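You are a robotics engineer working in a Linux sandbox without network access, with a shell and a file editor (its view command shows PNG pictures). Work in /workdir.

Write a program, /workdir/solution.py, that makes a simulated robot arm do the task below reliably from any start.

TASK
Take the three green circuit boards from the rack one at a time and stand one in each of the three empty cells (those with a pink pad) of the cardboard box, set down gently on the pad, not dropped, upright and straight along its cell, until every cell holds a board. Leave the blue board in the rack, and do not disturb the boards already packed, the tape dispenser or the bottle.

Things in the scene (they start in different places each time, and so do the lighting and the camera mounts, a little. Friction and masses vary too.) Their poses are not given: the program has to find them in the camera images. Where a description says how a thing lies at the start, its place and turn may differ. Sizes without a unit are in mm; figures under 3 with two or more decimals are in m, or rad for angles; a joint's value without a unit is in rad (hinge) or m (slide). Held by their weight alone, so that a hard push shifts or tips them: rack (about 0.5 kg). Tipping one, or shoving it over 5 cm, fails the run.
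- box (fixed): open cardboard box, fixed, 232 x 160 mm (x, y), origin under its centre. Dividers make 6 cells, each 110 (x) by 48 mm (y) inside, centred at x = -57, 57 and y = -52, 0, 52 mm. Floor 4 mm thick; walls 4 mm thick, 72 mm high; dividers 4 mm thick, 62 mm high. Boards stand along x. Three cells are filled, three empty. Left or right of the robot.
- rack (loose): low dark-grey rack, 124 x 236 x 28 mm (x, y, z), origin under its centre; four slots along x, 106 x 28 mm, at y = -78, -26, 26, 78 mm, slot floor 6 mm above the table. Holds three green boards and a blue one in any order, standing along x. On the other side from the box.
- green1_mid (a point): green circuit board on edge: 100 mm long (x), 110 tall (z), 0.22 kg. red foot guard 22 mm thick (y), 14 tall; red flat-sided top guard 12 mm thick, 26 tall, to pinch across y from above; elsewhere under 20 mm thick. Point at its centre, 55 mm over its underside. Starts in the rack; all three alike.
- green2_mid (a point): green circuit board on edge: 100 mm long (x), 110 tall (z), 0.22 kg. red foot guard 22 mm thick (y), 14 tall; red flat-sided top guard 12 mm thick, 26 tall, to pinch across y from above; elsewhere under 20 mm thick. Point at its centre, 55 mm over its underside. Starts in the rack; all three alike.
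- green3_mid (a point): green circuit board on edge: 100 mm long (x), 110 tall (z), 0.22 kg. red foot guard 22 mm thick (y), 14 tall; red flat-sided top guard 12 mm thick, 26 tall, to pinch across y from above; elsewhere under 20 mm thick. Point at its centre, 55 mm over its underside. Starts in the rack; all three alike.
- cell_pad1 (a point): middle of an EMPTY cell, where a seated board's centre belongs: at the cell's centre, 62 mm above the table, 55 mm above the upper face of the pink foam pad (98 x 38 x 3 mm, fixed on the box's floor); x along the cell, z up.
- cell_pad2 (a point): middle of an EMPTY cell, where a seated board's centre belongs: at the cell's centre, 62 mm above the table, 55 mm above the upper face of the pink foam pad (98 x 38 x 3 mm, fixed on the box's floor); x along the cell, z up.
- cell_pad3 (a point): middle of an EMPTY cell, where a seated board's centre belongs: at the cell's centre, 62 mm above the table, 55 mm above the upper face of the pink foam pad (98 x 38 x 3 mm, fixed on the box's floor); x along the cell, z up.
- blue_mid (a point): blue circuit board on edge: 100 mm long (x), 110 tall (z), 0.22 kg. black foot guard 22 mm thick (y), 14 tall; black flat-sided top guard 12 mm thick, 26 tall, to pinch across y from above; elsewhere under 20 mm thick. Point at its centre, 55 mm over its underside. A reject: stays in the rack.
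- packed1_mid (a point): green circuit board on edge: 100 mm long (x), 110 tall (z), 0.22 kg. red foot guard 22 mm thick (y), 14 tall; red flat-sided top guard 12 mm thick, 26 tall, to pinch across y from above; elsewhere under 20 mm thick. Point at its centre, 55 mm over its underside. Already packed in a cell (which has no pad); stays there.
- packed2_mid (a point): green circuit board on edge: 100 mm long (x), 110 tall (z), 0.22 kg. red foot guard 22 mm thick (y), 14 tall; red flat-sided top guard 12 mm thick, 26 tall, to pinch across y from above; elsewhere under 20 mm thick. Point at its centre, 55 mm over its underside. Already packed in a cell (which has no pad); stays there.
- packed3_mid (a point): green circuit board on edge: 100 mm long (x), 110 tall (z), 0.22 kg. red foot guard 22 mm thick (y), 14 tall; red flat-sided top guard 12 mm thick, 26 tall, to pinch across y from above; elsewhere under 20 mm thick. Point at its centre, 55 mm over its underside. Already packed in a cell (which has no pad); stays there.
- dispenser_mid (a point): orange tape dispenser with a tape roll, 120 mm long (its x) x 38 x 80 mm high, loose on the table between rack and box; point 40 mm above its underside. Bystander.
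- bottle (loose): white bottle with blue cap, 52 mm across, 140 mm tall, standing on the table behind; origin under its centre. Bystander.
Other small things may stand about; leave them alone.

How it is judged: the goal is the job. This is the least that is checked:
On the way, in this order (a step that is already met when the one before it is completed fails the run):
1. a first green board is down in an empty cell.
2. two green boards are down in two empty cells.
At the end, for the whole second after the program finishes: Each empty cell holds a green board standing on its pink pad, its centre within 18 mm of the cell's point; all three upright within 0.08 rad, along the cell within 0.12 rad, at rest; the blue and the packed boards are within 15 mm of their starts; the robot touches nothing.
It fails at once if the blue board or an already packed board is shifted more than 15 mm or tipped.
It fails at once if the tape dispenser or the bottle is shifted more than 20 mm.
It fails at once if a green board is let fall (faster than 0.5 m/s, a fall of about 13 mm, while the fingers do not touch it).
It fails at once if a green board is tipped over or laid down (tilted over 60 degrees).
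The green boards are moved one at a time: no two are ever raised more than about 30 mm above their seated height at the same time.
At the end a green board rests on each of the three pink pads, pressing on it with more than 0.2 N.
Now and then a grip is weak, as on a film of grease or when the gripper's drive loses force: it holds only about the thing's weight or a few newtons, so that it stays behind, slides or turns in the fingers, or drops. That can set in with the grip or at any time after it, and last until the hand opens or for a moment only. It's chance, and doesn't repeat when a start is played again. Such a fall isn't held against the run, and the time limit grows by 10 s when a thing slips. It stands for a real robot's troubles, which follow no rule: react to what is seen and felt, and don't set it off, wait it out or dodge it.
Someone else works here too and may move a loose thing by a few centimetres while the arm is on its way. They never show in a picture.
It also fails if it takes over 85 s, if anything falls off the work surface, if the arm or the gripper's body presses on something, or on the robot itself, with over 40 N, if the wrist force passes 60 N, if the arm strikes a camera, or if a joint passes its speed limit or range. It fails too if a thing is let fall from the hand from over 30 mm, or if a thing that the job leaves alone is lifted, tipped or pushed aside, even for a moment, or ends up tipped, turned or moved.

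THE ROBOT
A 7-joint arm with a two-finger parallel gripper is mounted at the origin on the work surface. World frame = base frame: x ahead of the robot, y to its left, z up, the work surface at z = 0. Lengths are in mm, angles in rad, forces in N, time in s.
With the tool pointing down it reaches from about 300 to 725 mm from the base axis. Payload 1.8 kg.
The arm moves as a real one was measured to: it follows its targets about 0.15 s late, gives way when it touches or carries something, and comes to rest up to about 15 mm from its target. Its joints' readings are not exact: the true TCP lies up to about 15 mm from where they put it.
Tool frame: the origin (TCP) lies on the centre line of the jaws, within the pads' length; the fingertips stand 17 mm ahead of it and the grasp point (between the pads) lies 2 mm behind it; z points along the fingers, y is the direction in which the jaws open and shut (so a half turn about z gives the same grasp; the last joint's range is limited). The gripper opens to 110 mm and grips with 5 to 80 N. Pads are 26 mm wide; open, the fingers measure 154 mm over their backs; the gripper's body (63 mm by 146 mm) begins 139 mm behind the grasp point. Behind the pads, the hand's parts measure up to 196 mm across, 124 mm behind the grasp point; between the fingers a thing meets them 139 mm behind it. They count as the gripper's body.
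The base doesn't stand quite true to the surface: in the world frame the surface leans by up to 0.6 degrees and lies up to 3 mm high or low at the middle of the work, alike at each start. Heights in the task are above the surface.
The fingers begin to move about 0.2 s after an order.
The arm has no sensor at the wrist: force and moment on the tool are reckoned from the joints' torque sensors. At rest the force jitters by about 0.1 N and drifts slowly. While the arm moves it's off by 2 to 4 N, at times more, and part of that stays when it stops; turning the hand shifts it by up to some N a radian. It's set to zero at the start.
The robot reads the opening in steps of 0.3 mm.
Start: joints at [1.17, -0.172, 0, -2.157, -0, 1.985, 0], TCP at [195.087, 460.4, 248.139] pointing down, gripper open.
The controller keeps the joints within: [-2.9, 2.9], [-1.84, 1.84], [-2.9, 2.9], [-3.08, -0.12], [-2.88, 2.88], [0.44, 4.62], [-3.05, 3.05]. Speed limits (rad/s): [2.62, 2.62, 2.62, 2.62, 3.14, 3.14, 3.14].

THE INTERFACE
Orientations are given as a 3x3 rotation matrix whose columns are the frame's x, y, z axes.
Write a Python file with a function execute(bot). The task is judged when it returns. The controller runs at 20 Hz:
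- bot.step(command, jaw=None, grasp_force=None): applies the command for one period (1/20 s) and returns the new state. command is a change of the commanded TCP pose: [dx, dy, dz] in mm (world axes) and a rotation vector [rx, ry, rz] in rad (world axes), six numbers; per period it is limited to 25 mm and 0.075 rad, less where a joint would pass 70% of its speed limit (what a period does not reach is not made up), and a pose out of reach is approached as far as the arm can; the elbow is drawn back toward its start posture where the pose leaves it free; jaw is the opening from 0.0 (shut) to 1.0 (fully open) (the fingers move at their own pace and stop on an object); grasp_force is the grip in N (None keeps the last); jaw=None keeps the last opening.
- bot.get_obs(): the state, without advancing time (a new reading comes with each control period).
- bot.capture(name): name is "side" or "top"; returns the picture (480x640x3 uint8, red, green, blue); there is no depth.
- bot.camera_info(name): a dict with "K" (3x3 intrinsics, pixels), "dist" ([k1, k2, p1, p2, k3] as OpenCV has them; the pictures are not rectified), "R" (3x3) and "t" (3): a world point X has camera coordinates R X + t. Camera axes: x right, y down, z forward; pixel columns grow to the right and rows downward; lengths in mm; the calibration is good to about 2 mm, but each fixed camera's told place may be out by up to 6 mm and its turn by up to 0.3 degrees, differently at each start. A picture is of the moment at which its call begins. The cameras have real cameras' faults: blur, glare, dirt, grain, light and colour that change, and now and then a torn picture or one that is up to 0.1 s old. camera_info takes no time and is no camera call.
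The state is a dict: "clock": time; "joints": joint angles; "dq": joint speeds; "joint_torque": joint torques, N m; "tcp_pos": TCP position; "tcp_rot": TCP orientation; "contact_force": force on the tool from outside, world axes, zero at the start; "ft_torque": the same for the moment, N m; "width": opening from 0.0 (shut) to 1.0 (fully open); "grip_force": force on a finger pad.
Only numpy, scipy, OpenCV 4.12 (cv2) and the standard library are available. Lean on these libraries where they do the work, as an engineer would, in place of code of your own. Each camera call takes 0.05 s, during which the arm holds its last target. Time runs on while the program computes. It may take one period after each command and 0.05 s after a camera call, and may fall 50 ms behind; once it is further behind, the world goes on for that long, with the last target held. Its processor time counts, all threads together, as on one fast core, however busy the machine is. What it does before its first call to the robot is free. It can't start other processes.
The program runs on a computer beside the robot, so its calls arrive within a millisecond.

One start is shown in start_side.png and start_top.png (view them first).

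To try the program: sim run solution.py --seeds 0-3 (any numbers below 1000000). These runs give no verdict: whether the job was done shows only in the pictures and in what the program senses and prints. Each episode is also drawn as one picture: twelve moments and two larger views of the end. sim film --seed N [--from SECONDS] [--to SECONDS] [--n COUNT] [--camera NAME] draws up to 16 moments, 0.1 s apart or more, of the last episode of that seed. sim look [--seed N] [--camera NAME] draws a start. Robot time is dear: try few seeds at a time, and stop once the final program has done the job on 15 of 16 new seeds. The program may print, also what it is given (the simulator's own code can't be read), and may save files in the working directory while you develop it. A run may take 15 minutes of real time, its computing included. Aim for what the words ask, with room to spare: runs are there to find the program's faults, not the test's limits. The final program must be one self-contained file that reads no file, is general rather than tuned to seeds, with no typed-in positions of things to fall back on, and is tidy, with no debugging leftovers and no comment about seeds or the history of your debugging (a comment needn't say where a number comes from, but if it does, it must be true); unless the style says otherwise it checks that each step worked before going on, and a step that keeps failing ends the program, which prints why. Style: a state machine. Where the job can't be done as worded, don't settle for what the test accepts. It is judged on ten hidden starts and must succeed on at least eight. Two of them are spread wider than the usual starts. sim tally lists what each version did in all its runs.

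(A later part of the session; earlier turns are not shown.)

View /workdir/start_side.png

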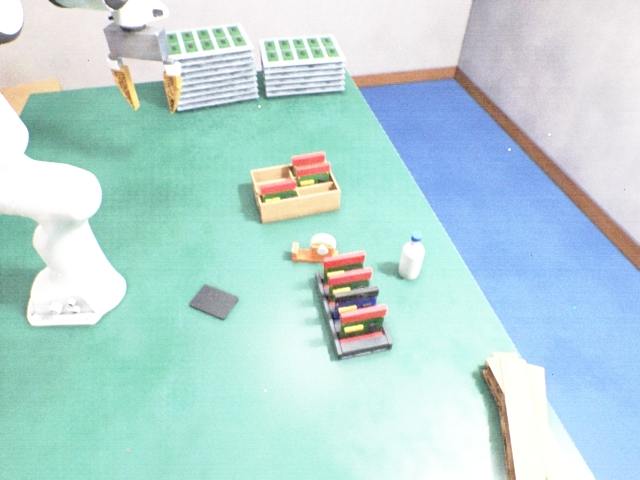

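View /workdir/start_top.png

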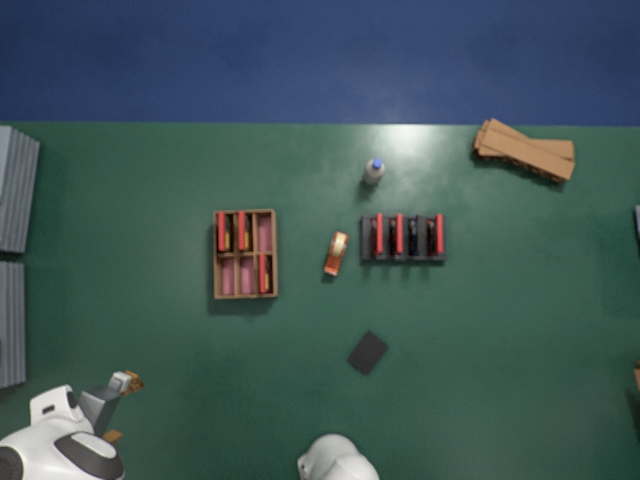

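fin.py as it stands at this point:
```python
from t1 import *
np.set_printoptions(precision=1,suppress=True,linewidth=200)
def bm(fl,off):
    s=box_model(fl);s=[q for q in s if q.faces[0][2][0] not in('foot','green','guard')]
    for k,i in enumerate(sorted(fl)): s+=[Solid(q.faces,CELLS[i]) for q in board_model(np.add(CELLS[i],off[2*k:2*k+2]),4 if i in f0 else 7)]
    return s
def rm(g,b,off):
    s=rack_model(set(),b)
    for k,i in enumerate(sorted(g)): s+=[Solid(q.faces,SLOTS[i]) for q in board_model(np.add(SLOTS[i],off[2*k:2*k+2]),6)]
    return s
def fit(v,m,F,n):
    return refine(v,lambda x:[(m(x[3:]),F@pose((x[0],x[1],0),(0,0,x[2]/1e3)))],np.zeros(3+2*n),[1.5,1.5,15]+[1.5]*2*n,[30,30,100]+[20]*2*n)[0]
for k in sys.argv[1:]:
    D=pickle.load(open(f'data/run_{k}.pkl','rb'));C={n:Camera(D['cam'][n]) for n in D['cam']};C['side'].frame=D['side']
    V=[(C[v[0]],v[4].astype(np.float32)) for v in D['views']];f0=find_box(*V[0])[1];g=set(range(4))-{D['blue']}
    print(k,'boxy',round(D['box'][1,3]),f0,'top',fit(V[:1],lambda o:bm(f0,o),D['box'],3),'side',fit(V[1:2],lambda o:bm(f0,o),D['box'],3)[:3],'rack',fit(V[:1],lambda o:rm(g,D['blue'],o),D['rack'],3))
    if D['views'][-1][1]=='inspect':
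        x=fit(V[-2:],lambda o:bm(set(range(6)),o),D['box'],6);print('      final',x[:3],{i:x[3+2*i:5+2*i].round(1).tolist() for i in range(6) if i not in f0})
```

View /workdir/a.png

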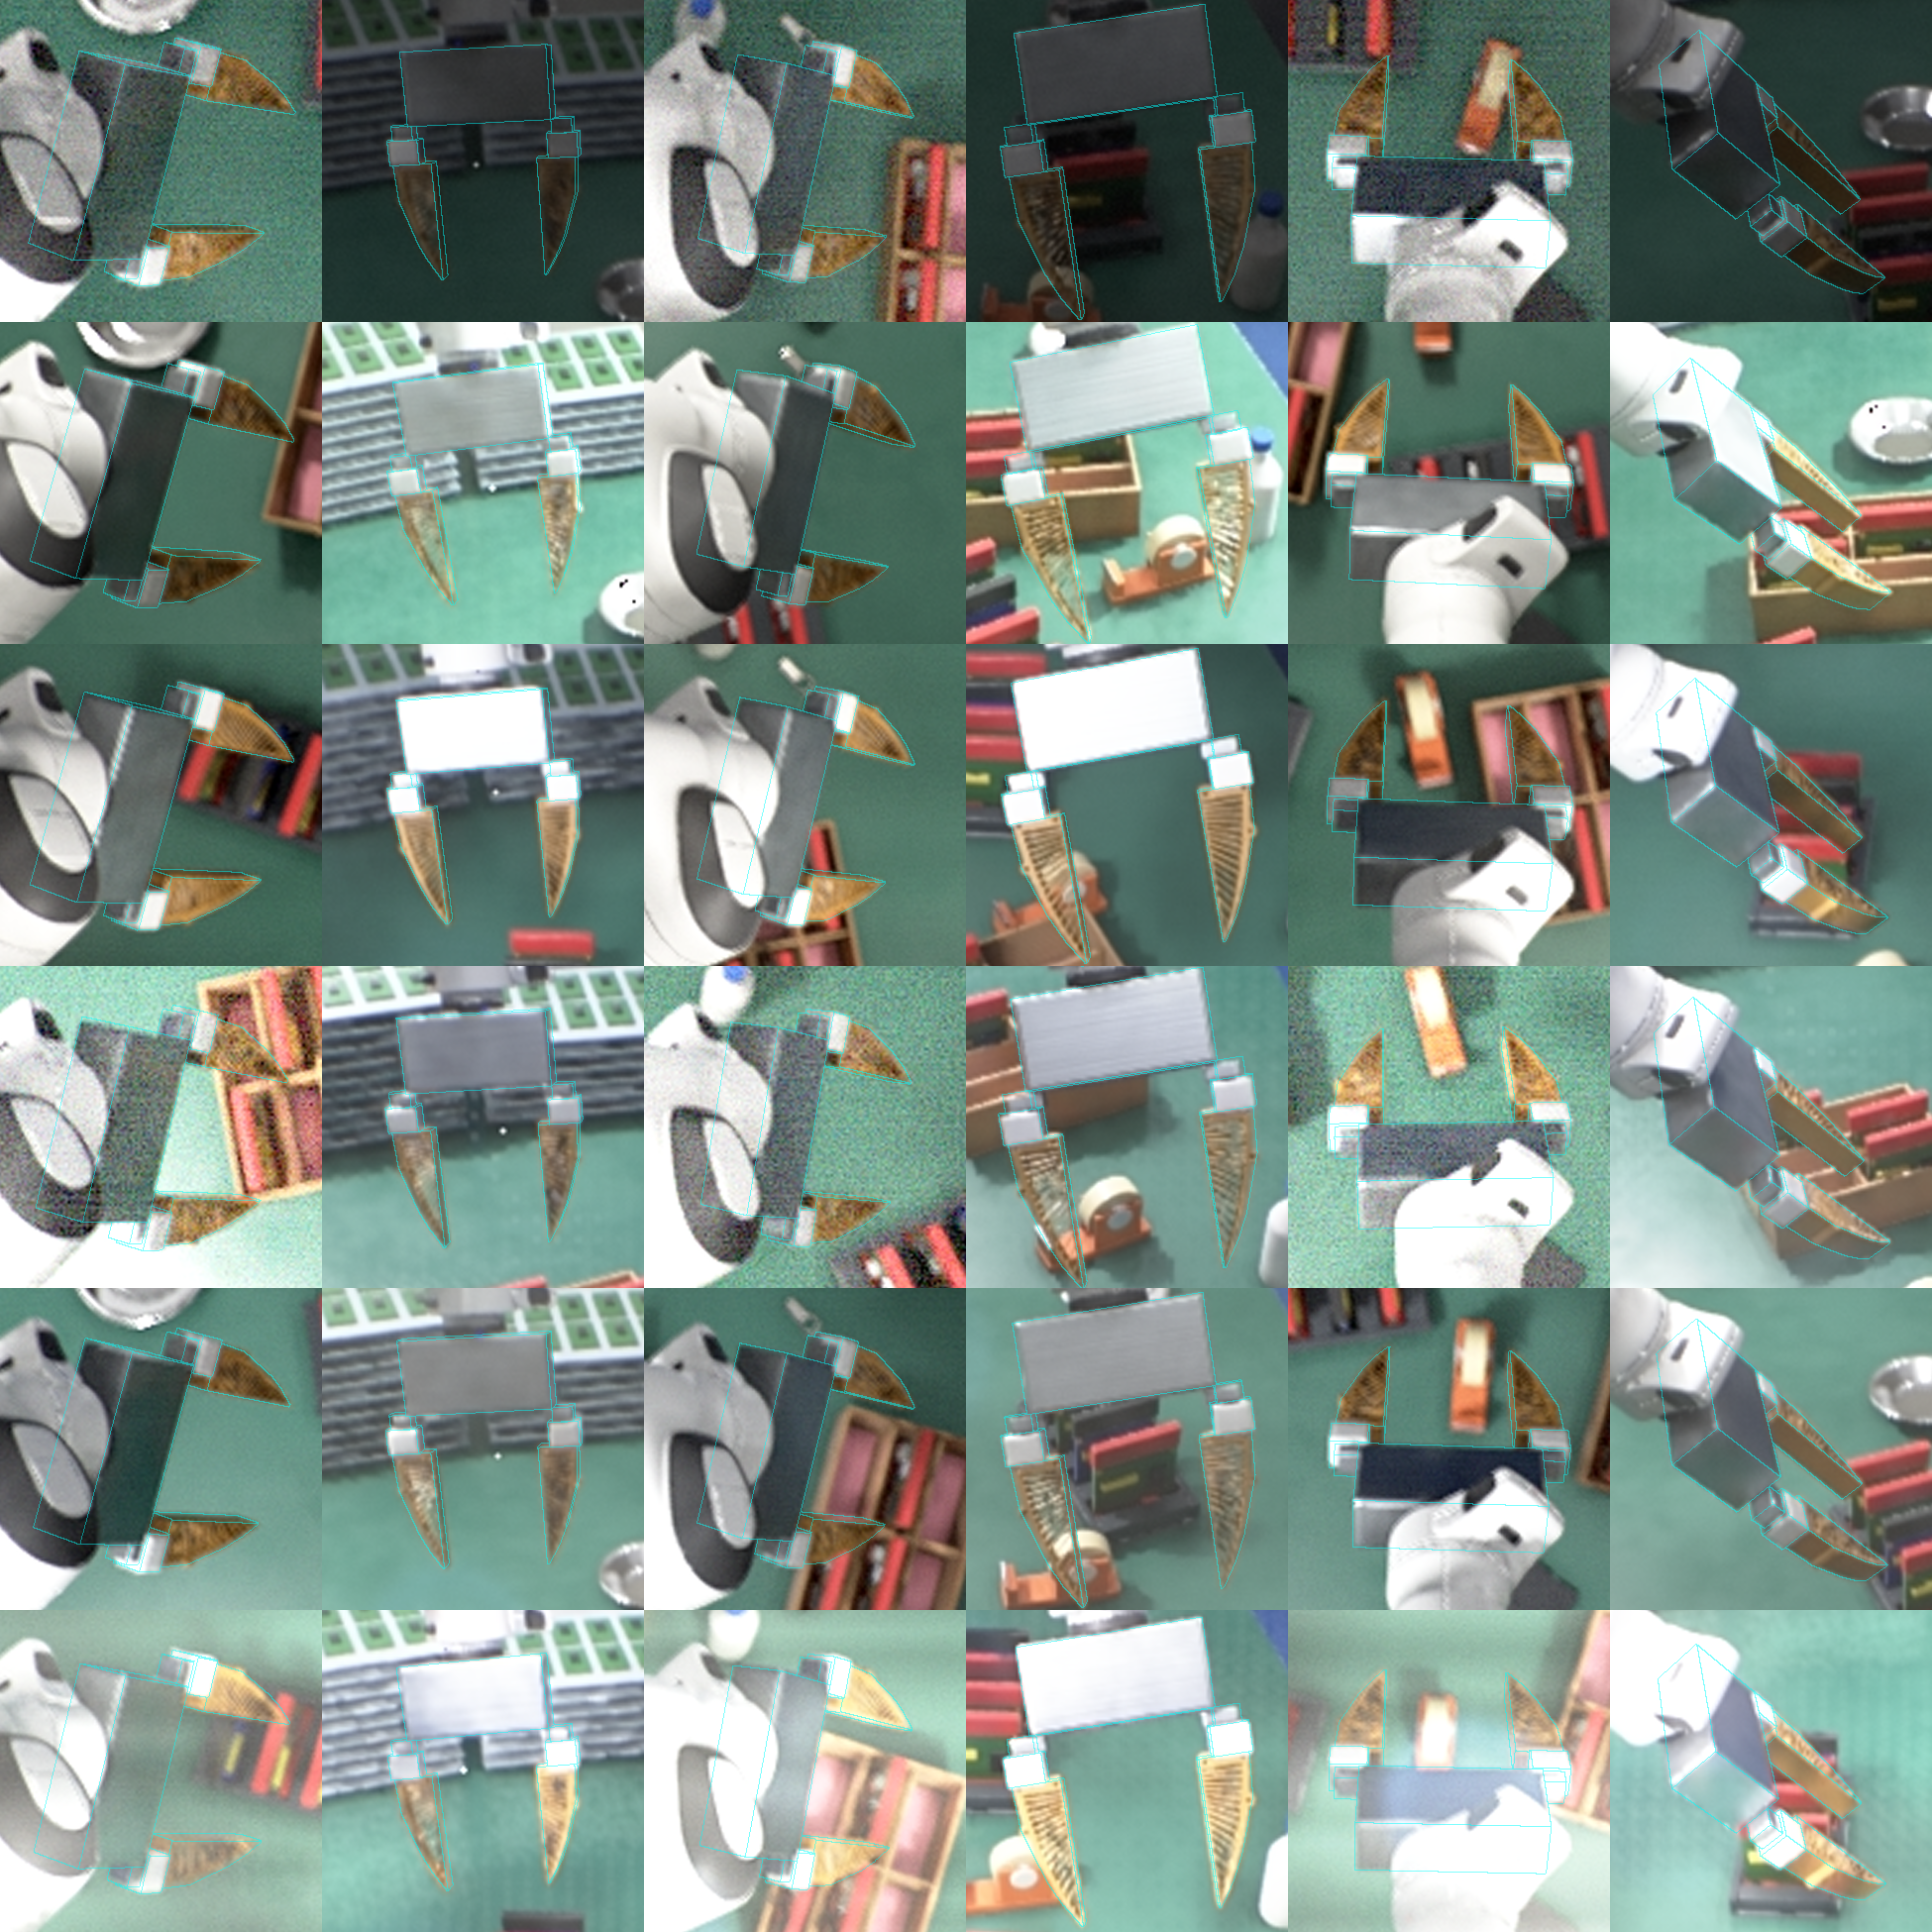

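```bash
cd /workdir; cat > ev.py <<'E'
import sys;K=sys.argv[1:];sys.argv=sys.argv[:1]
from fin import *
import fin,solution as s
R=[];out=[]
for k in K:
    D=pickle.load(open(f'data/run_{k}.pkl','rb'));C={n:Camera(D['cam'][n]) for n in D['cam']};C['side'].frame=D['side']
    V=[(C[v[0]],v[4].astype(np.float32)) for v in D['views']];fin.f0=f0=find_box(*V[0])[1]
    x=fit(V[-2:],lambda o:bm(set(range(6)),o),D['box'],6);L=D['log']
    rel=[L[i][1] for i in range(1,len(L)) if L[i][0]=='release'!=L[i-1][0]];gr=[L[i][1] for i in range(1,len(L)) if L[i][0]=='lift'!=L[i-1][0]]
    R.append((D,V,f0,x,rel,gr))
    sc=[(rack_model(set(),D['blue']),D['rack'])]
    out+=[over(*V[j],sc,3,105) for j in(0,-2,-1)]
    print(k,'side refit',difference(fit_on_table(*V[-1],sc[0][0],D['rack'],8)[0],D['rack'])[[0,1,5]]*[1,1,1e3])
sheet(out,6)
def run(name):
    E=[]
    for D,V,f0,x,rel,gr in R:
        cal=Calibration();known=[(box_model(f0),D['box']),(rack_model(set(range(4))-{D['blue']},D['blue']),D['rack'])]
        for i in(2,4,6):
            o=D['views'][i+1][2];h,inf,_=s.fit_hand(V[i:i+2],cal.hand(o),110,known);cal.add(o,h,inf)
        for o,g in zip(rel,gr):
            p=(np.linalg.inv(D['box'])@cal.hand(o))[:3,3];c=np.argmin(np.linalg.norm(p[:2]-CELLS,axis=1))
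            E.append([CELLS[c][1]+x[1]+x[4+2*c]-p[1],p[2]-cal.hand(g)[2,3]-1])
    E=np.array(E);print(name,'rms',np.sqrt((E**2).mean(0)),'y',E[:,0].reshape(-1,3).mean(1),'z',E[:,1].reshape(-1,3).mean(1))
run('base')
s.WRIST=[block('body',(0,0),(130,160),230,330),block('body',(0,0),(220,400),300,420)];run('forearm')
Calibration.SIGHTING_NOISE=np.array([.6]*3+[.015]*3);run('rotnoise')
Calibration.SPREAD=np.array([.004]*4+[.02]*3+[6]*3+[.006]*3);run('tight')
Calibration.SPREAD=np.array([.004]*4+[.03,.008,.03]+[6]*3+[.005]*3);run('tight2')
Calibration.SIGHTING_NOISE=np.array([.6]*3+[.007]*3);run('tight2 rot')
E
OPENBLAS_NUM_THREADS=1 python3 ev.py 3650 13416 15251 30318 10895 32537
```

View /workdir/a.png

```text
3650 side refit [ 0.6  1.6 -7. ]
13416 side refit [ 0.5  0.2 -1. ]
15251 side refit [1.8 0.3 5.3]
30318 side refit [0.4 0.4 1.3]
10895 side refit [0.3 0.1 5.3]
32537 side refit [ 1.3 -0.3 -0.5]
base rms [2.  1.8] y [ 1.9 -0.3  1.1  0.5  2.5  2.9] z [ 3.5  0.3  1.5 -1.8  0.9  0.4]
forearm rms [1.8 1.8] y [ 2.  -0.3  0.8  0.4  1.9  2.6] z [ 3.5  0.4  1.4 -1.8  0.7  0.3]
rotnoise rms [2.5 1.7] y [ 1.9 -0.6  1.6  0.4  4.7  2.5] z [ 3.4  0.7  1.  -1.2  0.6  0.6]
tight rms [2.2 1.9] y [ 1.9 -0.4  1.1  0.7  4.1  1.9] z [ 3.8  0.8  1.1 -1.5  0.7  0.6]
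tight2 rms [2.5 1.7] y [ 1.2 -0.5  1.4  0.6  4.9  2.2] z [ 3.4  1.   0.6 -1.1  0.7  0.8]
tight2 rot rms [1.9 2. ] y [ 1.8 -0.5  0.9  0.7  2.6  2.6] z [ 3.8  0.9  1.1 -1.8  0.7  0.9]
```

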